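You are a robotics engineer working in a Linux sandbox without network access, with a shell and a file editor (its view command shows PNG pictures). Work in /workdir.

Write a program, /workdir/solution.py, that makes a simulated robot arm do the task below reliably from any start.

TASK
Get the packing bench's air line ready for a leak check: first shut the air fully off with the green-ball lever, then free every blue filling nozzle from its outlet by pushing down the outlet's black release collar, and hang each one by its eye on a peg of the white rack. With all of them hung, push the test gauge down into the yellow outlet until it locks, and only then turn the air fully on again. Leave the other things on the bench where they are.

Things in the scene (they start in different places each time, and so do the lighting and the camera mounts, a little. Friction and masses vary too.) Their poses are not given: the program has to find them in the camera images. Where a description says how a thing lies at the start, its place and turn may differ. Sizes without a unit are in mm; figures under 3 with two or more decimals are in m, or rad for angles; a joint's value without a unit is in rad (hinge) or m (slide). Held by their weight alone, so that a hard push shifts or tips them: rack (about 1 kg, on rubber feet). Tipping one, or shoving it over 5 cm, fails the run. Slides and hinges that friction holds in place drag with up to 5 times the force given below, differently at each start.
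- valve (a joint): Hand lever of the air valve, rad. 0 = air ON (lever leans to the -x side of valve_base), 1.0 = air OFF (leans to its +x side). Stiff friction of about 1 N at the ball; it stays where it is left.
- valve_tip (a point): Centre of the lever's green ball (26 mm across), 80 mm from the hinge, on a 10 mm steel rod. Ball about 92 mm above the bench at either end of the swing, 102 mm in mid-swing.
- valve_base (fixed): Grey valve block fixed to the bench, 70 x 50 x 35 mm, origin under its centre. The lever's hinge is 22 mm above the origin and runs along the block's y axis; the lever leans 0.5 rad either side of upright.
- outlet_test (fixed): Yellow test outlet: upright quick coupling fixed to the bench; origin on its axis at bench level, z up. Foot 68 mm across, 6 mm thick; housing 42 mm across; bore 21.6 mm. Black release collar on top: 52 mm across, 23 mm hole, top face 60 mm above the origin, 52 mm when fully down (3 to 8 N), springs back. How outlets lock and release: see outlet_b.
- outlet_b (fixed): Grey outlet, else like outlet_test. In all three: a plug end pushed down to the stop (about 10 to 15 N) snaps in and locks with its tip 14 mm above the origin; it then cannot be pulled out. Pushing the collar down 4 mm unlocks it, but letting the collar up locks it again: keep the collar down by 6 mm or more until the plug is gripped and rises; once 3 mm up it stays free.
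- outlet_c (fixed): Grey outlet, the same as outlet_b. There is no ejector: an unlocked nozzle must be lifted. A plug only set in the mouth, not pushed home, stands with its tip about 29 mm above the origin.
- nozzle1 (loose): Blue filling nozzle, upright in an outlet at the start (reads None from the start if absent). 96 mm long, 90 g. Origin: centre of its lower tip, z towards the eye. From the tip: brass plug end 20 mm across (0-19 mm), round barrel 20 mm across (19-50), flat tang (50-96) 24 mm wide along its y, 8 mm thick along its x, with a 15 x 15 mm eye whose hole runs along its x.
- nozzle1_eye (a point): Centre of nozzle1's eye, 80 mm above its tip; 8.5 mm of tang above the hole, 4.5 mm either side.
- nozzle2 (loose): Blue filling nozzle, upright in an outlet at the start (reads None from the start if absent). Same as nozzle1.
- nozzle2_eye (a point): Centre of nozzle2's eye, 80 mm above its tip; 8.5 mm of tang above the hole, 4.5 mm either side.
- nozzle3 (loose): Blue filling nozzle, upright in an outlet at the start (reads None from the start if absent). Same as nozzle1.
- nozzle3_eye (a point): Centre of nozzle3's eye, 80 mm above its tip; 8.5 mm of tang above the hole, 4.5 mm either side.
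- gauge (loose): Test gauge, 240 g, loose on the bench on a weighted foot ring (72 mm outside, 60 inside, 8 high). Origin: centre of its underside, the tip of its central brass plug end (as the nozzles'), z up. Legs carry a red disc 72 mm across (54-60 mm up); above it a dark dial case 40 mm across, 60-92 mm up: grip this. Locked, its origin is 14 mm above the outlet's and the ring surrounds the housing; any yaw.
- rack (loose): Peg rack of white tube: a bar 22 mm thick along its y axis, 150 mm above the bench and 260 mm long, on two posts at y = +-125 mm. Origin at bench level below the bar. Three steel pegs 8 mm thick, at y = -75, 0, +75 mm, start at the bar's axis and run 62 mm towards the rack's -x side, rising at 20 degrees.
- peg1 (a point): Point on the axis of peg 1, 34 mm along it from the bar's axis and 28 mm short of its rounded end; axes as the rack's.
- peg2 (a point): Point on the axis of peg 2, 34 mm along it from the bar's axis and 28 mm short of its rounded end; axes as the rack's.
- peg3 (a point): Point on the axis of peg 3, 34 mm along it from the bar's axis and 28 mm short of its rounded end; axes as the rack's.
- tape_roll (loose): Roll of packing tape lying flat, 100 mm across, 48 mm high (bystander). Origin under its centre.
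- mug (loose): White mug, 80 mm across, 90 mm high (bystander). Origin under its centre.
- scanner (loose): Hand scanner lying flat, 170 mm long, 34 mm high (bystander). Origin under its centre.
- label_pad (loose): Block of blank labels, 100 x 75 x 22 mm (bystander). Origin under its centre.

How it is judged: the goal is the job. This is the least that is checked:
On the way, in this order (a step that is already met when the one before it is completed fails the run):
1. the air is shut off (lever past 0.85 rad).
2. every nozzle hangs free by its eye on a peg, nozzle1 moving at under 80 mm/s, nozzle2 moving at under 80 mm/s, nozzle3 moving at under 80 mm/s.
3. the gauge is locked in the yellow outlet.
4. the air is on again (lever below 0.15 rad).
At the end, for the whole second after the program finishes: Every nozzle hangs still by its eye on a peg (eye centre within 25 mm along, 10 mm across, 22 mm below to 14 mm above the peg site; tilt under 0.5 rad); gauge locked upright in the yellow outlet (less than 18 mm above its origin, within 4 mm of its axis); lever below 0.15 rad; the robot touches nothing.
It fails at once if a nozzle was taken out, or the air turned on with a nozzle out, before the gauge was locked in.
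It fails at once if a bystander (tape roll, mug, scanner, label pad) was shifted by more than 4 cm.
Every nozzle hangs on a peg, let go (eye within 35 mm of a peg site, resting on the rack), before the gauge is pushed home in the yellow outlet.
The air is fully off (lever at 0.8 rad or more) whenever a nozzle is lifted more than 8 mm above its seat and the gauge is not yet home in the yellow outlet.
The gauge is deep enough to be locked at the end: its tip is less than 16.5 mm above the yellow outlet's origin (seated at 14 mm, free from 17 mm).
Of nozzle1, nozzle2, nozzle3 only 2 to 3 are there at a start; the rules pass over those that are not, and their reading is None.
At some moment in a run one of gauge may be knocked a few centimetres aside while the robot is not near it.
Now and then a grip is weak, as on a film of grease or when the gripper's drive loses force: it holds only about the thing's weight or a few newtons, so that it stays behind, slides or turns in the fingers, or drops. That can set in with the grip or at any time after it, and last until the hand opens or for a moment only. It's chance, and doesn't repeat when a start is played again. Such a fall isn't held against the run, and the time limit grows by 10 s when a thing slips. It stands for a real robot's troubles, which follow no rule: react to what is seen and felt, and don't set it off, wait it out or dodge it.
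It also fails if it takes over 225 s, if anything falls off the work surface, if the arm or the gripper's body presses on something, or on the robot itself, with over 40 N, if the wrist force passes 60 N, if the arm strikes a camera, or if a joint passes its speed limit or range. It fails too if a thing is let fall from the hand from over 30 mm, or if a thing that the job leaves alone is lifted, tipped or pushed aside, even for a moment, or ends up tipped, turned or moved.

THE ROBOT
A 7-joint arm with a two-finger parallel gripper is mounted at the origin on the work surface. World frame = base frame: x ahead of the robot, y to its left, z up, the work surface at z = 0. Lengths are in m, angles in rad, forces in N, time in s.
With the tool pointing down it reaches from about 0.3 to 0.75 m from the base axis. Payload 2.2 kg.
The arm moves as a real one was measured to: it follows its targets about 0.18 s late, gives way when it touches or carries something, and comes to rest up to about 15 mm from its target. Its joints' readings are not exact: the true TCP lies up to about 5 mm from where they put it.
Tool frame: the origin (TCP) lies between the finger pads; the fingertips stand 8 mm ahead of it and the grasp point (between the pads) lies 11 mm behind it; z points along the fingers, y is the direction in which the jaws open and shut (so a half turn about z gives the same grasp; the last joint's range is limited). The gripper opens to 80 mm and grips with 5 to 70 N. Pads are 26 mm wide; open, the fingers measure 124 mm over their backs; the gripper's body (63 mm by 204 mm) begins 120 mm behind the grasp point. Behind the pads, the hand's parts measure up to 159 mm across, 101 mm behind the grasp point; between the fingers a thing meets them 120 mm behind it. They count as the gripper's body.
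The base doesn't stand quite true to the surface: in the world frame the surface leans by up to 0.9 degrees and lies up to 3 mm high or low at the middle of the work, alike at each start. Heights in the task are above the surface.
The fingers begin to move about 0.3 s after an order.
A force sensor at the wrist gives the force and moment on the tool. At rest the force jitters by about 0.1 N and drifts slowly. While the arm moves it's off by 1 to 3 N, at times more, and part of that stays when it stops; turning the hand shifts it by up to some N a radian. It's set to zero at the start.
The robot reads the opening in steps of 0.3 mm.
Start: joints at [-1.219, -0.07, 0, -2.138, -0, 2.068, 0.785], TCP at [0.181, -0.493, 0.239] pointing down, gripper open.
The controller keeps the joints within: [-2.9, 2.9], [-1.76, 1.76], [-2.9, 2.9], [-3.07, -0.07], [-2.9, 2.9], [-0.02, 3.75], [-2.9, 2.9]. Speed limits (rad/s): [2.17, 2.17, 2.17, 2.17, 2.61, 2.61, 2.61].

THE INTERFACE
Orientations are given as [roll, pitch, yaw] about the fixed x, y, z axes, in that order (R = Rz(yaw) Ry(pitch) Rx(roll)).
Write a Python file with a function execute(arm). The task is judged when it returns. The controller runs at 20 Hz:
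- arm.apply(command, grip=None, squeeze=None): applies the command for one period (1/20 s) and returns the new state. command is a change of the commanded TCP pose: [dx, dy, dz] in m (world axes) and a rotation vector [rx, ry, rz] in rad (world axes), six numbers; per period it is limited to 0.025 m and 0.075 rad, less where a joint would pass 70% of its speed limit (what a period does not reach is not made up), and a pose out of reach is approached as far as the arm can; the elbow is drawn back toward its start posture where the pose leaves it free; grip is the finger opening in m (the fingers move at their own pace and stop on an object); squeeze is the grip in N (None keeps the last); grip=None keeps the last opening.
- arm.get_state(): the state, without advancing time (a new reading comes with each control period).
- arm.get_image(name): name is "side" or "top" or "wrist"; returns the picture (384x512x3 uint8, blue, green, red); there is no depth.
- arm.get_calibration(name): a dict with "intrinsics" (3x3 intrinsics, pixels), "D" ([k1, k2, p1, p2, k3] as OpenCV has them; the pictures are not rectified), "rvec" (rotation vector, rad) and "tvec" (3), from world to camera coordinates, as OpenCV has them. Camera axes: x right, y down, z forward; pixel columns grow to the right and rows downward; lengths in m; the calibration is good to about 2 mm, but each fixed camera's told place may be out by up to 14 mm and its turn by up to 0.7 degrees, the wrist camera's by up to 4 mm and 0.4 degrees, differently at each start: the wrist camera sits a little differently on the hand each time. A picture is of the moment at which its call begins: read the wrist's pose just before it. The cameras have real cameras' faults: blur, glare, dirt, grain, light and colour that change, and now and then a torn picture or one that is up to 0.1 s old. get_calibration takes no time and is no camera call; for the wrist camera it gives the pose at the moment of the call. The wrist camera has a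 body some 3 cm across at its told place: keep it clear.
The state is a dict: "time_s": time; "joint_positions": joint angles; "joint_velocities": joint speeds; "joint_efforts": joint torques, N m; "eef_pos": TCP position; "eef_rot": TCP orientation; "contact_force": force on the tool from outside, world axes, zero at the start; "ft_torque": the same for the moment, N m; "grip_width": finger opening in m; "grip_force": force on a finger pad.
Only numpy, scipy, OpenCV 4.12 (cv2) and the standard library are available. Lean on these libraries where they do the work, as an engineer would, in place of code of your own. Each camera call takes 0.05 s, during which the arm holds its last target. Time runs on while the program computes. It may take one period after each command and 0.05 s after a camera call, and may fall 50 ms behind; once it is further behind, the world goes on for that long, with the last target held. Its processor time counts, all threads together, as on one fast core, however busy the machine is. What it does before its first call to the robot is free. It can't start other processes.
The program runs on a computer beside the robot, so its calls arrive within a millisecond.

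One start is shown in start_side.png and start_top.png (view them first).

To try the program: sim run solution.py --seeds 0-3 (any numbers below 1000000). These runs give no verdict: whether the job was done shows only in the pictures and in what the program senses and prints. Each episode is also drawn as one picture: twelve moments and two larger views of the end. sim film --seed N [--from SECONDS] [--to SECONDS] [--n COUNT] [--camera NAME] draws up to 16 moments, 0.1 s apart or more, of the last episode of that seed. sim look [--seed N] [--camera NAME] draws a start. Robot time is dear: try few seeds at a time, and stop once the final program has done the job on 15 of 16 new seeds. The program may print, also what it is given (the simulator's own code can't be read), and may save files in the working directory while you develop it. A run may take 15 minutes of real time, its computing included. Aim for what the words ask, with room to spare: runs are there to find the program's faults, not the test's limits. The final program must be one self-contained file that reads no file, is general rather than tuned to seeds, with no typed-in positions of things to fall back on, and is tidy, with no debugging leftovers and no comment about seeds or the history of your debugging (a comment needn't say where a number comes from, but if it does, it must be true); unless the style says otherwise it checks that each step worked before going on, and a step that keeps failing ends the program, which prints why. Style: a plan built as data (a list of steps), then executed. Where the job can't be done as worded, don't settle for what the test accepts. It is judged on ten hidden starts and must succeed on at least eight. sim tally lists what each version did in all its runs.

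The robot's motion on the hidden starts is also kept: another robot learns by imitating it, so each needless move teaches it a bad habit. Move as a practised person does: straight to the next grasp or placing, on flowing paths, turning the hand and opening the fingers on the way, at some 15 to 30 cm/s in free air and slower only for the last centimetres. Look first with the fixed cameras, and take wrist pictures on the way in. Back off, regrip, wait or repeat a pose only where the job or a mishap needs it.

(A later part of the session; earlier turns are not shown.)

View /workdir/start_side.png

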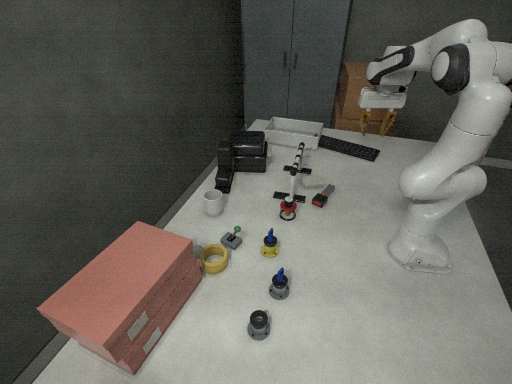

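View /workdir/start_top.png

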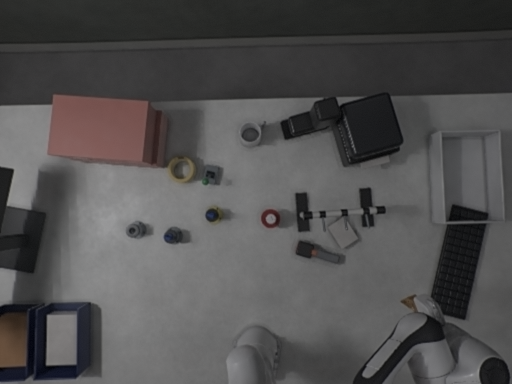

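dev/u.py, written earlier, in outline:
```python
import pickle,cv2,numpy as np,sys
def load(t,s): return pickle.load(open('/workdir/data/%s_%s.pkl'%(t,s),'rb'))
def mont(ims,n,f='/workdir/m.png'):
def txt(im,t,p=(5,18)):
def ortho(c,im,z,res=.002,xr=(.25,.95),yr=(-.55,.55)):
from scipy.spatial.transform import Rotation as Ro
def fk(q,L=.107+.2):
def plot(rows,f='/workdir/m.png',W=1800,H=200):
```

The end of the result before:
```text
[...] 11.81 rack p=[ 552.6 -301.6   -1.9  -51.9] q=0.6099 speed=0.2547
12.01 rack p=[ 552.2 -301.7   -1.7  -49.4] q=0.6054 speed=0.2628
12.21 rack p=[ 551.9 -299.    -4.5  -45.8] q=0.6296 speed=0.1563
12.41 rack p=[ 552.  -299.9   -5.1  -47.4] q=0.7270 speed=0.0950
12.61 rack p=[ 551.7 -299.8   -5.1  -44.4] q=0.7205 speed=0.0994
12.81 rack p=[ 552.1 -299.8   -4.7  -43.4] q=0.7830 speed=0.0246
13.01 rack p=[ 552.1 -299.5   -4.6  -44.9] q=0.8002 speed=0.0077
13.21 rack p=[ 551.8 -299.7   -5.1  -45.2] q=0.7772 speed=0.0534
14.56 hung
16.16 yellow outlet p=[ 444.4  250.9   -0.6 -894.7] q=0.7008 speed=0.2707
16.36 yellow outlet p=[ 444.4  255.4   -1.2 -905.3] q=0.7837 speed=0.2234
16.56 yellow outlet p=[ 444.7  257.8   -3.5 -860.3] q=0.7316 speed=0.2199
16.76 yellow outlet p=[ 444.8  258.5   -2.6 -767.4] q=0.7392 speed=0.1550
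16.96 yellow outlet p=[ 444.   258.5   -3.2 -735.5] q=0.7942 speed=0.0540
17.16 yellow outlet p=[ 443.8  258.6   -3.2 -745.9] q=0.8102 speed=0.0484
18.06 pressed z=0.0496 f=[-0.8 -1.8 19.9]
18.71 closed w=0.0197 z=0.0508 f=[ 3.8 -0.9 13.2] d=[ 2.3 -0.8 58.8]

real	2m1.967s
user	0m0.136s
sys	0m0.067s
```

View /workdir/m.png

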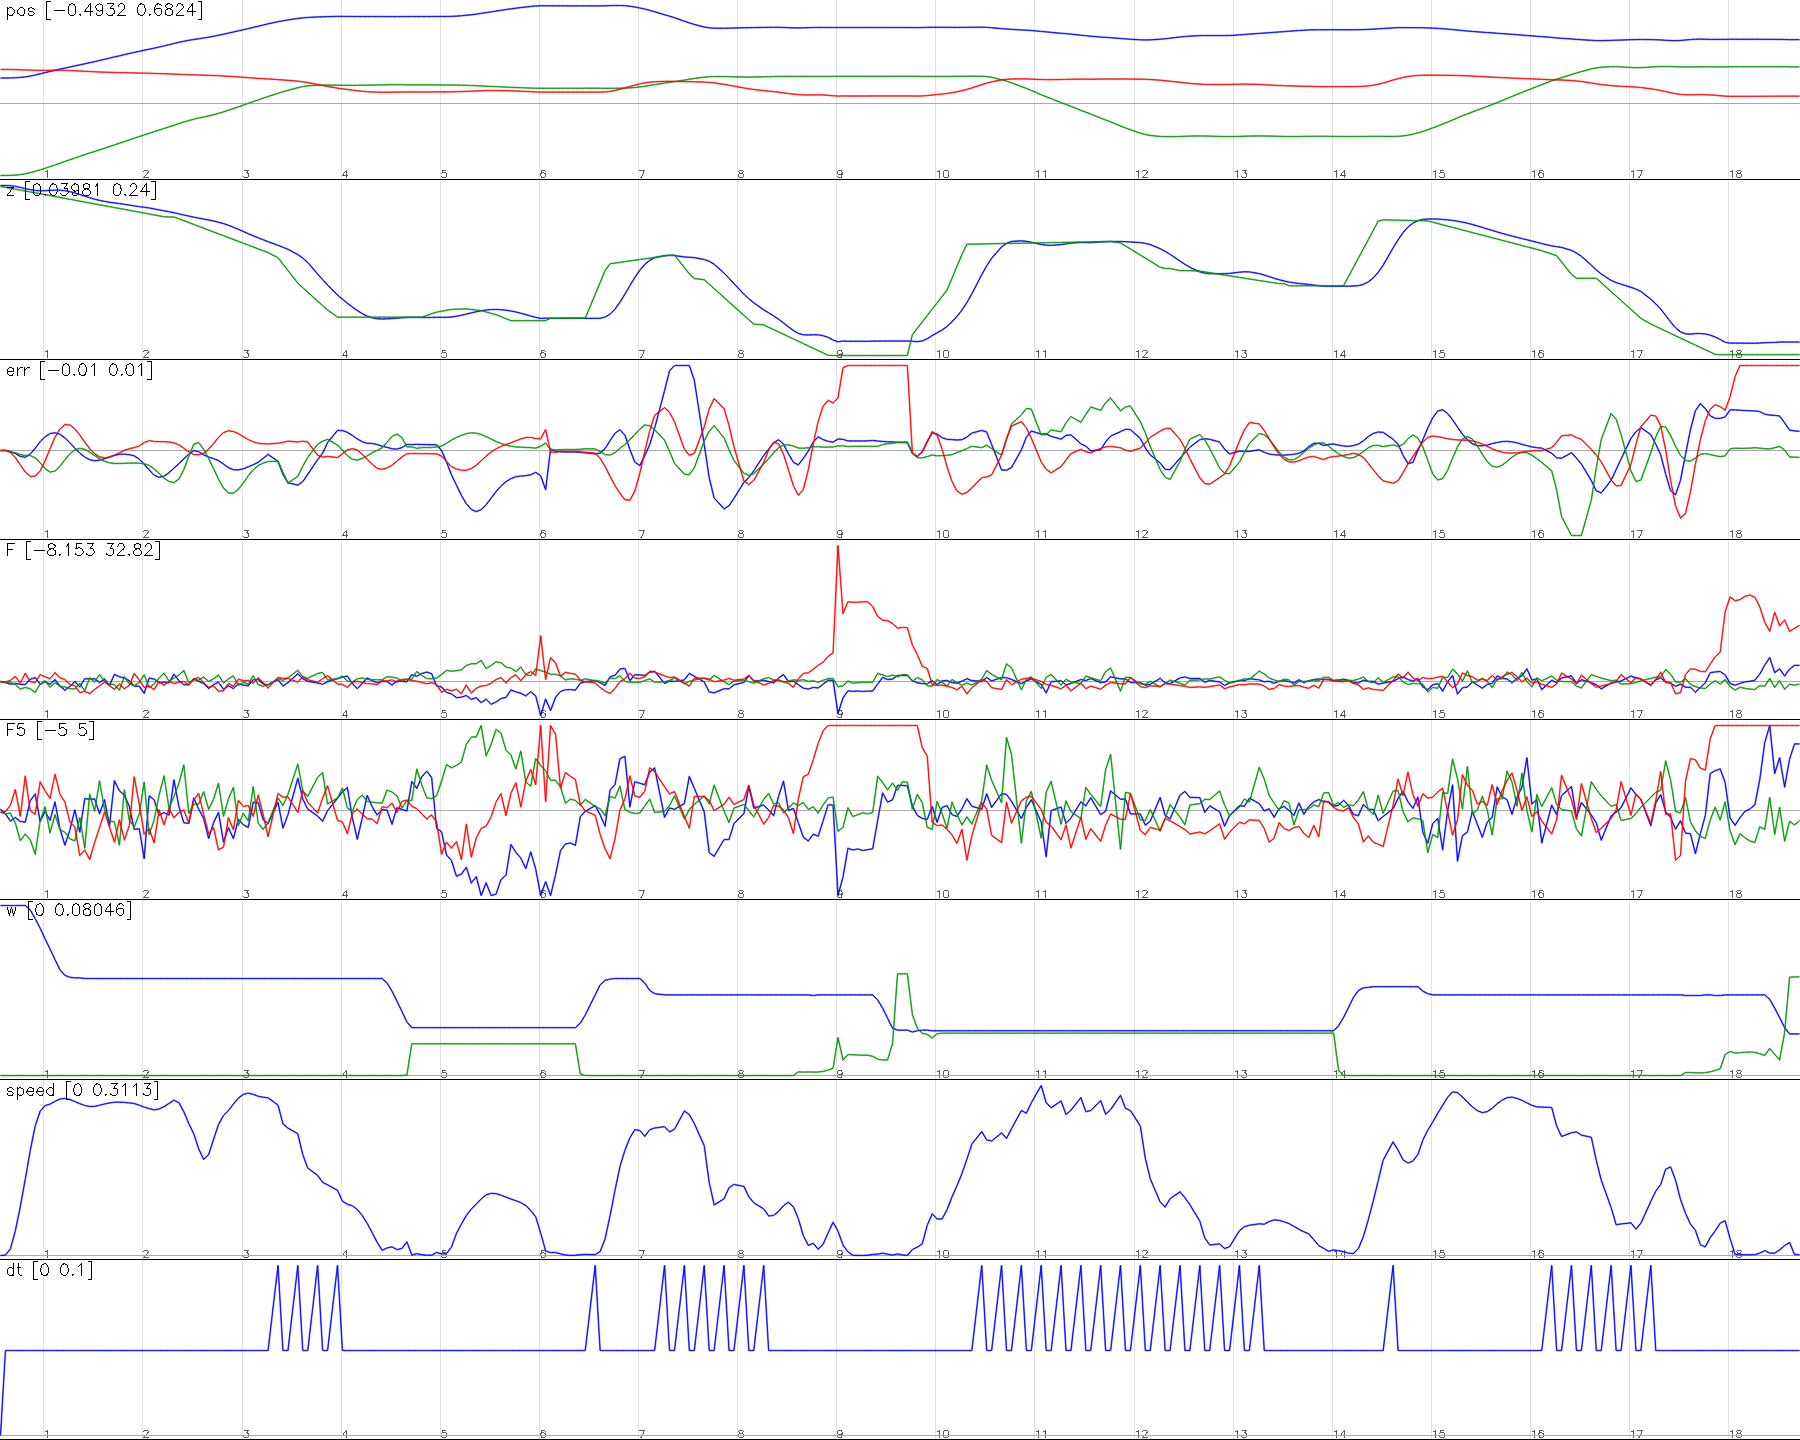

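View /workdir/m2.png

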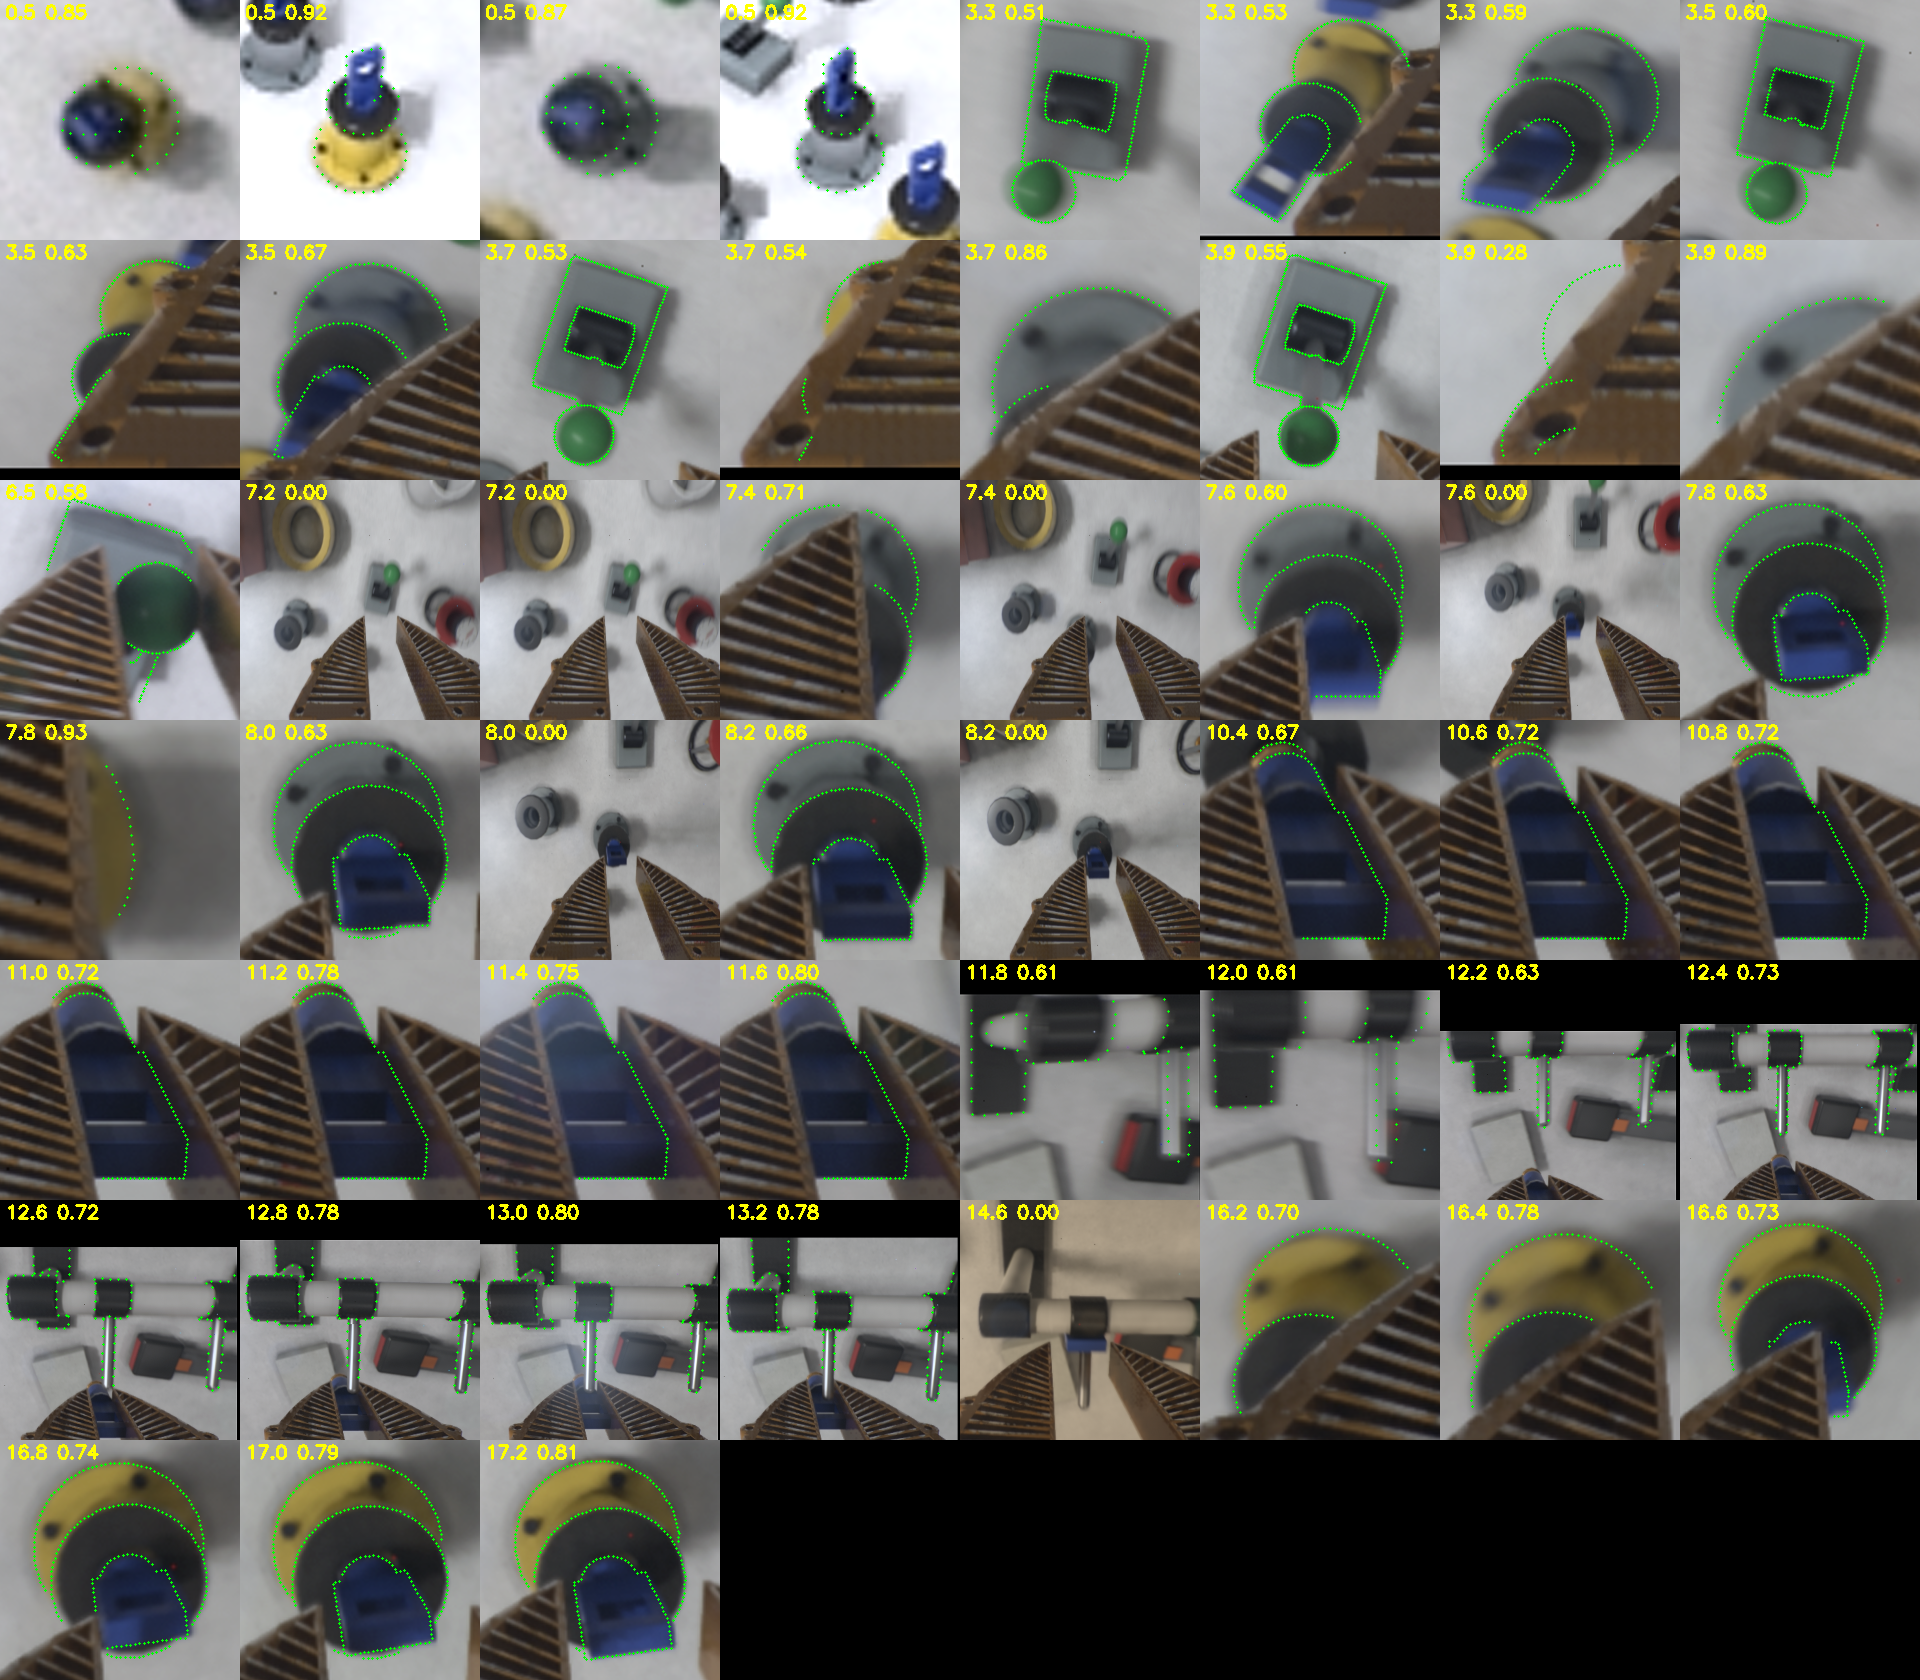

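```bash
cd /workdir/dev; python3 - <<'E'
from u import *
St,I,LG=load('r',2)
np.set_printoptions(precision=1)
for s in St:
    if 16<s['time_s']<18.8 or 9.4<s['time_s']<10.3:
        R=Ro.from_euler('xyz',s['eef_rot']).as_matrix()
        print('%.2f'%s['time_s'],'pos',s['eef_pos']*1e3,'err',(s['eef_pos']-s['ref'])*1e3,'cmd',s['cmd']*1e3,'tilt',R[:2,2]*1e3,'yaw %.3f'%s['eef_rot'][2],'w %.1f %.0f'%(s['grip_width']*1e3,s['grip_force']),s['contact_force'])
E
cd ..; sim film --seed 2 --from 17.2 --to 19 --n 8 --camera wrist
```

```text
9.41 pos [530.  192.3  56.8] err [ 1.1  0.5 17. ] cmd [-0.3 -0.1  0.4 -0.1  0.6  0.1] tilt [3.8 0.1] yaw -0.270 w 35.8 8 [-0.6  2.  15.7]
9.46 pos [530.  192.5  56.8] err [ 1.1  0.7 17. ] cmd [ 0.1  0.1  0.1  0.   0.  -0.8] tilt [3.9 0.1] yaw -0.269 w 31.9 7 [ 1.   1.6 14.8]
9.51 pos [529.9 192.6  56.8] err [ 1.   0.8 17. ] cmd [-0.1 -0.2  0.1  0.2  0.3 -0.5] tilt [3.9 0.1] yaw -0.268 w 27.1 7 [ 0.5  1.2 14.7]
9.56 pos [529.9 192.7  56.8] err [ 1.   0.8 17. ] cmd [-0.  -0.1  0.   0.1  0.2 -0.3] tilt [3.9 0.1] yaw -0.268 w 22.3 15 [ 0.6  1.6 14. ]
9.61 pos [529.8 192.8  56.8] err [ 1.  1. 17.] cmd [-0.1 -0.1  0.   0.   0.2 -0.1] tilt [3.9 0.1] yaw -0.268 w 21.5 48 [ 1.5  1.2 12.9]
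9.66 pos [529.9 192.8  56.8] err [ 1.   0.9 17. ] cmd [-0.  -0.2 -0.   0.2  0.2  0.2] tilt [3.9 0.1] yaw -0.268 w 21.5 48 [ 1.5  1.7 13.1]
9.71 pos [529.9 192.8  56.8] err [ 1.   0.9 17. ] cmd [-0.1 -0.   0.  -0.   0.1 -0.1] tilt [3.9 0.1] yaw -0.268 w 21.5 48 [ 1.4  1.7 13. ]
9.76 pos [529.5 192.5  56.5] err [-0.4 -0.3 -0.3] cmd [ 12.1   4.5  20.8   2.4 -29.9 -13. ] tilt [ 3.  -0.3] yaw -0.267 w 20.6 29 [0.3 0.1 8.9]
9.81 pos [529.2 191.9  56.1] err [-0.7 -0.8 -0.7] cmd [ 5.   2.7 13.3  3.8 -8.5 -4.6] tilt [ 2.1 -0.9] yaw -0.268 w 21.2 22 [-0.3  0.9  6.5]
9.86 pos [529.7 191.9  57. ] err [-0.1 -0.9 -0.2] cmd [1.6 2.1 5.4 6.4 0.1 2. ] tilt [ 3.9 -1. ] yaw -0.268 w 21.5 20 [-0.5  0.5  3.7]
9.91 pos [530.9 192.   59.5] err [ 1.  -0.7  1.1] cmd [-0.5  0.8  5.1  4.6  1.6  3.4] tilt [ 7.1 -0.7] yaw -0.268 w 21.5 19 [-0.5 -1.   3.2]
9.96 pos [531.9 192.2  63.2] err [ 2.1 -0.5  2.2] cmd [-0.8  0.2  5.9  2.3  1.1  2.5] tilt [ 9.  -0.5] yaw -0.268 w 21.2 18 [ 0.2 -1.1 -0.7]
10.01 pos [531.8 192.1  66.5] err [ 1.9 -0.6  1.8] cmd [-0.4  0.1  7.1  1.2  0.5  1.8] tilt [ 7.6 -0.6] yaw -0.270 w 21.2 20 [-0.7  0.5 -0.9]
10.06 pos [531.4 192.2  69.9] err [ 1.5 -0.6  0.1] cmd [-0.5 -0.   7.4  0.3  1.1  1.4] tilt [ 5.6 -0.2] yaw -0.272 w 21.2 20 [ 0.2 -0.2 -0.9]
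10.11 pos [531.2 192.2  74.1] err [ 1.3 -0.6 -1.9] cmd [-0.4 -0.1  8.1 -0.1  0.9  1.1] tilt [4.3 0.1] yaw -0.273 w 21.2 20 [ 0.3 -1.1 -1.1]
10.16 pos [531.1 192.3  79.4] err [ 1.3 -0.5 -3.6] cmd [-0.   0.   9.4  0.1 -0.3  0.7] tilt [3.3 0.4] yaw -0.273 w 21.2 20 [-0.2  0.5 -1.4]
10.21 pos [531.1 192.5  85.8] err [ 1.2 -0.2 -4.8] cmd [ 0.4  0.1 11.3  0.6 -2.   0.4] tilt [2.3 0.8] yaw -0.273 w 21.2 20 [-0.4 -0.2 -1.9]
10.26 pos [531.1 192.7  93.3] err [ 1.3 -0.  -5.1] cmd [ 0.4 -0.  12.6  0.7 -2.2  0.3] tilt [1.7 0.7] yaw -0.273 w 21.2 20 [ 0.1 -0.8 -1.1]
16.01 pos [472.1 108.3 174.6] err [ 0.4 -0.5 -0. ] cmd [ -2.1  13.5  -1.6  -2.7  -5.4 -23.5] tilt [-76.8  25.5] yaw -0.608 w 38.1 0 [ 0.4 -1.3 -0.3]
16.06 pos [469.4 121.6 173.1] err [ 0.3 -1.  -0. ] cmd [ -2.1  13.5  -1.6  -3.3  -5.5 -23.2] tilt [-69.7  23.9] yaw -0.631 w 38.1 0 [ 0.6  0.9 -0.1]
16.11 pos [466.8 134.8 171.6] err [ 0.3 -1.4 -0. ] cmd [ -1.8  12.5  -1.8  -8.1  -6.2 -21.4] tilt [-62.8  22.4] yaw -0.655 w 38.1 0 [-1.9  0.2 -0.6]
16.21 pos [461.1 161.2 168.9] err [-0.3 -2.4  0.3] cmd [  0.6  14.9  -5.9 -21.2  -6.3 -25.9] tilt [-49.7  20.8] yaw -0.700 w 38.1 0 [ 0.3  1.3 -1.4]
16.26 pos [458.1 172.6 168. ] err [-0.9 -4.7  1. ] cmd [ -1.2  16.8  -4.2 -11.7  -8.1 -33.3] tilt [-45.   20.3] yaw -0.718 w 38.1 0 [-0.2  0.4 -0.6]
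16.31 pos [455.4 183.2 167.1] err [-0.9 -7.8  1.7] cmd [ -1.9  15.   -4.5  -9.7  -8.7 -38.6] tilt [-39.8  18.3] yaw -0.742 w 38.1 0 [0.9 0.  2.1]
16.41 pos [450.9 204.9 163.5] err [ -0.3 -12.3   1.8] cmd [ -2.6  14.9  -8.7  -7.8  -7.8 -38.2] tilt [-24.8   4.8] yaw -0.797 w 38.1 0 [ 1.4 -0.   0.6]
16.46 pos [448.1 215.4 160.5] err [ -0.9 -13.    1.5] cmd [ -1.3  10.8  -7.1  -0.   -5.4 -21.4] tilt [-19.   -2.1] yaw -0.818 w 38.1 0 [-0.4 -1.1 -0.5]
16.51 pos [445.6 225.4 156.6] err [ -1.6 -12.2   1.3] cmd [ 0.4  4.3 -4.5  1.4 -3.6 -8.2] tilt [-12.7  -8.6] yaw -0.844 w 38.1 0 [ 0.5 -1.5  1.6]
16.61 pos [441.4 243.9 146.1] err [-3.5 -5.8  0.1] cmd [ 1.4  2.7 -5.9  8.9 -3.6  9.8] tilt [ -1.8 -16.8] yaw -0.884 w 38.1 0 [-0.3  1.7 -0.5]
16.66 pos [439.8 250.5 140.7] err [-4.7 -2.  -0.5] cmd [ 0.8  0.6 -1.   6.  -0.8  7.8] tilt [  0.3 -17.8] yaw -0.895 w 38.1 0 [-0.7  1.2 -1.3]
16.71 pos [439.4 255.3 135.8] err [-5.   1.3 -1.3] cmd [ 1.3 -0.6 -0.5  4.8 -0.1  4.9] tilt [  1.9 -15.7] yaw -0.901 w 38.1 0 [-1.7  0.9 -1. ]
16.81 pos [440.9 259.5 128.2] err [-3.5  4.3 -3.5] cmd [ 0.4 -6.3 -4.2  4.5  9.3 44.4] tilt [ 3.  -8.1] yaw -0.904 w 38.1 0 [-0.3  0.2 -0.5]
16.86 pos [442.1 259.1 125.7] err [-2.3  3.7 -4.2] cmd [-0.9 -1.2 -3.4 -1.   1.5  4. ] tilt [ 2.8 -6. ] yaw -0.906 w 38.1 0 [-0.1  0.3  0. ]
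16.91 pos [443.4 257.4 123.7] err [-1.   1.9 -4.1] cmd [-1.1  0.4 -4.4 -0.6  1.4  4.5] tilt [ 1.6 -5.3] yaw -0.904 w 38.1 0 [ 0.2 -0.6  1.7]
17.01 pos [445.9 253.3 120.1] err [ 1.4 -2.4 -1.6] cmd [ -2.    4.4 -10.8   0.2  -0.7  13.5] tilt [-1.3 -4.7] yaw -0.899 w 38.1 0 [ 1.3 -0.5 -0.3]
17.06 pos [446.7 252.2 118.1] err [ 2.2 -3.7  0.7] cmd [-1.   2.5 -5.8  0.2 -1.2 14.5] tilt [-2.6 -4. ] yaw -0.897 w 38.1 0 [ 0.9 -0.2  1. ]
17.11 pos [447.2 252.6 115.2] err [ 2.7 -3.5  2.8] cmd [-0.5  1.6 -6.  -0.  -1.5 18.2] tilt [-2.4 -2.4] yaw -0.892 w 38.1 0 [0.6 0.2 0.6]
17.21 pos [446.4 256.4 106.1] err [ 1.9 -0.3  4.2] cmd [ -0.4  -0.  -11.6  -1.   -0.4  46.4] tilt [-1.1 -0.4] yaw -0.872 w 38.1 0 [-0.9  0.8 -0.8]
17.26 pos [445.3 258.7 100.7] err [0.7 1.6 4.1] cmd [ -6.1  -4.1 -12.9  -6.9  21.8  25.4] tilt [-1.6 -0.2] yaw -0.859 w 38.1 0 [0.4 1.1 0.6]
17.31 pos [444.  260.2  94.6] err [-0.5  2.8  2.9] cmd [ 1.1 -1.6 -3.1  0.8 -1.4 20.7] tilt [-2.4 -0.9] yaw -0.838 w 38.1 0 [0.9 1.2 2.3]
17.36 pos [441.6 260.5  87. ] err [-2.8  2.8  0.1] cmd [ 2.1 -0.8 -1.4  2.1 -4.7 11.9] tilt [-7.5 -3. ] yaw -0.815 w 38.1 0 [-0.1  2.9 -0.2]
17.41 pos [439.6 259.8  79.2] err [-4.7  1.8 -3.5] cmd [  5.    0.7   2.    4.5 -13.1   6.2] tilt [-13.3  -4.7] yaw -0.794 w 38.1 0 [-0.4  1.8 -0.2]
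17.46 pos [439.1 258.7  72.4] err [-5.2  0.5 -6.5] cmd [  6.3   1.6   3.6   4.8 -16.5   1.3] tilt [-16.2  -4.9] yaw -0.777 w 38.1 0 [-1.1 -0.1 -2.9]
17.51 pos [440.6 257.8  67.6] err [-3.5 -0.6 -7.9] cmd [  4.2   2.5   2.1   3.3 -12.2  -2.8] tilt [-14.3  -3.3] yaw -0.764 w 38.1 0 [-0.6 -0.1 -2.7]
17.56 pos [443.6 257.3  65.2] err [-0.5 -1.2 -7.4] cmd [  0.8   2.4  -0.5  -1.4  -6.7 -22. ] tilt [-8.3 -0.5] yaw -0.755 w 37.8 1 [-1.3  0.8  1.7]
17.61 pos [446.5 257.3  65. ] err [ 2.4 -1.2 -4.9] cmd [ -3.3   0.7  -4.   -4.1   1.8 -24.1] tilt [-0.5  1.9] yaw -0.752 w 37.8 1 [-1.4 -0.7  3. ]
17.66 pos [448.7 257.6  65.5] err [ 4.7 -0.9 -1.6] cmd [-5.4 -1.3 -6.8 -3.  11.4 -0.8] tilt [6.9 3. ] yaw -0.749 w 37.8 1 [-2.5 -1.2  3. ]
17.71 pos [449.5 258.1  65.7] err [ 5.5 -0.5  1.3] cmd [-5.7 -1.7 -8.1 -3.6 15.1 -0.3] tilt [10.8  2.4] yaw -0.749 w 37.8 1 [-1.4 -1.5  2.5]
17.76 pos [448.9 258.2  65.2] err [ 4.9 -0.4  3.5] cmd [-4.6 -1.7 -7.6 -3.1 13.3 -0.1] tilt [10.8  0.4] yaw -0.748 w 38.1 1 [-0.3 -1.6  2.4]
17.81 pos [448.1 258.1  63.8] err [ 4.1 -0.5  4.9] cmd [-2.9 -1.3 -6.5 -2.1  9.4  0. ] tilt [ 9.9 -0.9] yaw -0.748 w 38.1 2 [ 2.2 -0.6  4.2]
17.86 pos [447.8 257.9  61.5] err [ 3.8 -0.6  5.4] cmd [-1.5 -0.7 -5.  -1.3  5.5  0.1] tilt [ 9.5 -0.9] yaw -0.749 w 37.8 2 [2.3 0.2 6. ]
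17.91 pos [447.8 257.8  58.6] err [ 3.8 -0.7  5.2] cmd [-0.6 -0.1 -3.  -0.5  1.6  0.2] tilt [ 8.8 -0.2] yaw -0.749 w 37.8 3 [ 2.4 -0.6  7.1]
17.96 pos [447.9 257.9  55.4] err [ 3.9 -0.6  4.7] cmd [ 0.1  0.3 -1.3  0.3 -1.5  0.5] tilt [8.2 0.7] yaw -0.750 w 38.1 10 [ 1.6  0.5 16.7]
18.01 pos [448.8 258.7  54.4] err [4.8 0.2 6.3] cmd [ 0.2  0.3 -0.3  0.7 -2.3  0.8] tilt [11.1  2.8] yaw -0.750 w 38.1 11 [-0.4 -1.2 20.4]
18.06 pos [448.8 258.8  54.4] err [4.8 0.3 8.7] cmd [-3.  -1.2 -3.4 -1.6  7.7  1.3] tilt [11.5  2.2] yaw -0.749 w 38.1 11 [-0.9 -2.  19.5]
18.11 pos [448.8 258.8  54.4] err [ 4.7  0.3 10.5] cmd [-1.9 -0.3 -0.6  1.1  5.7  2.5] tilt [11.8  1.5] yaw -0.749 w 38.1 11 [-0.4 -1.4 19.8]
18.16 pos [448.7 258.8  54.3] err [ 4.7  0.3 11.9] cmd [-1.1  0.8  2.2  5.4  3.8  4.1] tilt [12.   0.9] yaw -0.748 w 38.1 11 [-0.1 -1.6 20.6]
18.21 pos [448.7 258.8  54.2] err [ 4.7  0.3 12.8] cmd [-2.7  0.5  3.   6.8  7.9  4.2] tilt [12.1  0.5] yaw -0.748 w 38.1 11 [ 0.1 -1.8 20.9]
18.26 pos [448.7 258.9  54.3] err [ 4.7  0.3 13.3] cmd [-4.1 -1.1  4.6  1.8  9.6  2.8] tilt [12.3  0.4] yaw -0.748 w 38.1 11 [ 0.3 -1.9 20.4]
18.31 pos [448.6 258.8  54.5] err [ 4.6  0.3 13.7] cmd [-2.4 -0.9  2.3 -0.3  5.2  1.3] tilt [12.   0.3] yaw -0.748 w 38.1 10 [ 1.8 -1.  18. ]
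18.36 pos [448.3 258.8  54.8] err [ 4.3  0.2 14. ] cmd [-0.4 -0.   0.5  0.   0.6  0.4] tilt [10.6  0.8] yaw -0.750 w 38.1 9 [ 4.  -1.1 14.3]
18.41 pos [448.2 258.7  55. ] err [ 4.2  0.2 14.2] cmd [ 0.1  0.   0.3 -0.4 -0.8  1.2] tilt [9.4 2.1] yaw -0.751 w 36.1 13 [ 5.8  0.8 12.2]
18.46 pos [448.1 258.9  55.1] err [ 4.1  0.3 14.3] cmd [-0.1 -0.2  0.1 -2.2 -1.3 -0.5] tilt [8.6 3.9] yaw -0.753 w 31.9 10 [ 2.2 -1.4 16.7]
18.51 pos [448.1 259.   55.6] err [ 4.1  0.5 14.8] cmd [ 0.  -0.7  0.1 -4.1 -1.9 -0.2] tilt [8.1 5.2] yaw -0.753 w 27.4 7 [ 3.1  0.2 13.5]
18.56 pos [447.3 258.6  55.6] err [ 3.3  0.1 14.8] cmd [ 0.1 -0.7  0.4 -3.7 -1.5  0.2] tilt [6.3 4. ] yaw -0.753 w 22.6 20 [ 1.4 -1.8 14.8]
18.61 pos [446.4 257.8  55.6] err [ 2.4 -0.8 14.8] cmd [ 0.9  0.3 -0.3 -0.6 -1.8  0.4] tilt [4.4 1.9] yaw -0.753 w 19.7 47 [ 3.  -0.6 12.1]
18.66 pos [446.3 257.8  55.6] err [ 2.3 -0.8 14.9] cmd [ 1.7  1.7 -0.7  1.6 -0.5 -0.9] tilt [4.7 1.3] yaw -0.753 w 19.7 47 [ 3.9 -0.8 12.9]
18.71 pos [446.3 257.7  55.6] err [ 2.3 -0.8 14.8] cmd [-0.1  0.4 -0.   1.7  1.6  0.9] tilt [5.  0.7] yaw -0.753 w 19.7 47 [ 3.9 -0.6 13.6]
picture: /workdir/pics/part_0_2.png
```

View /workdir/pics/part_0_2.png

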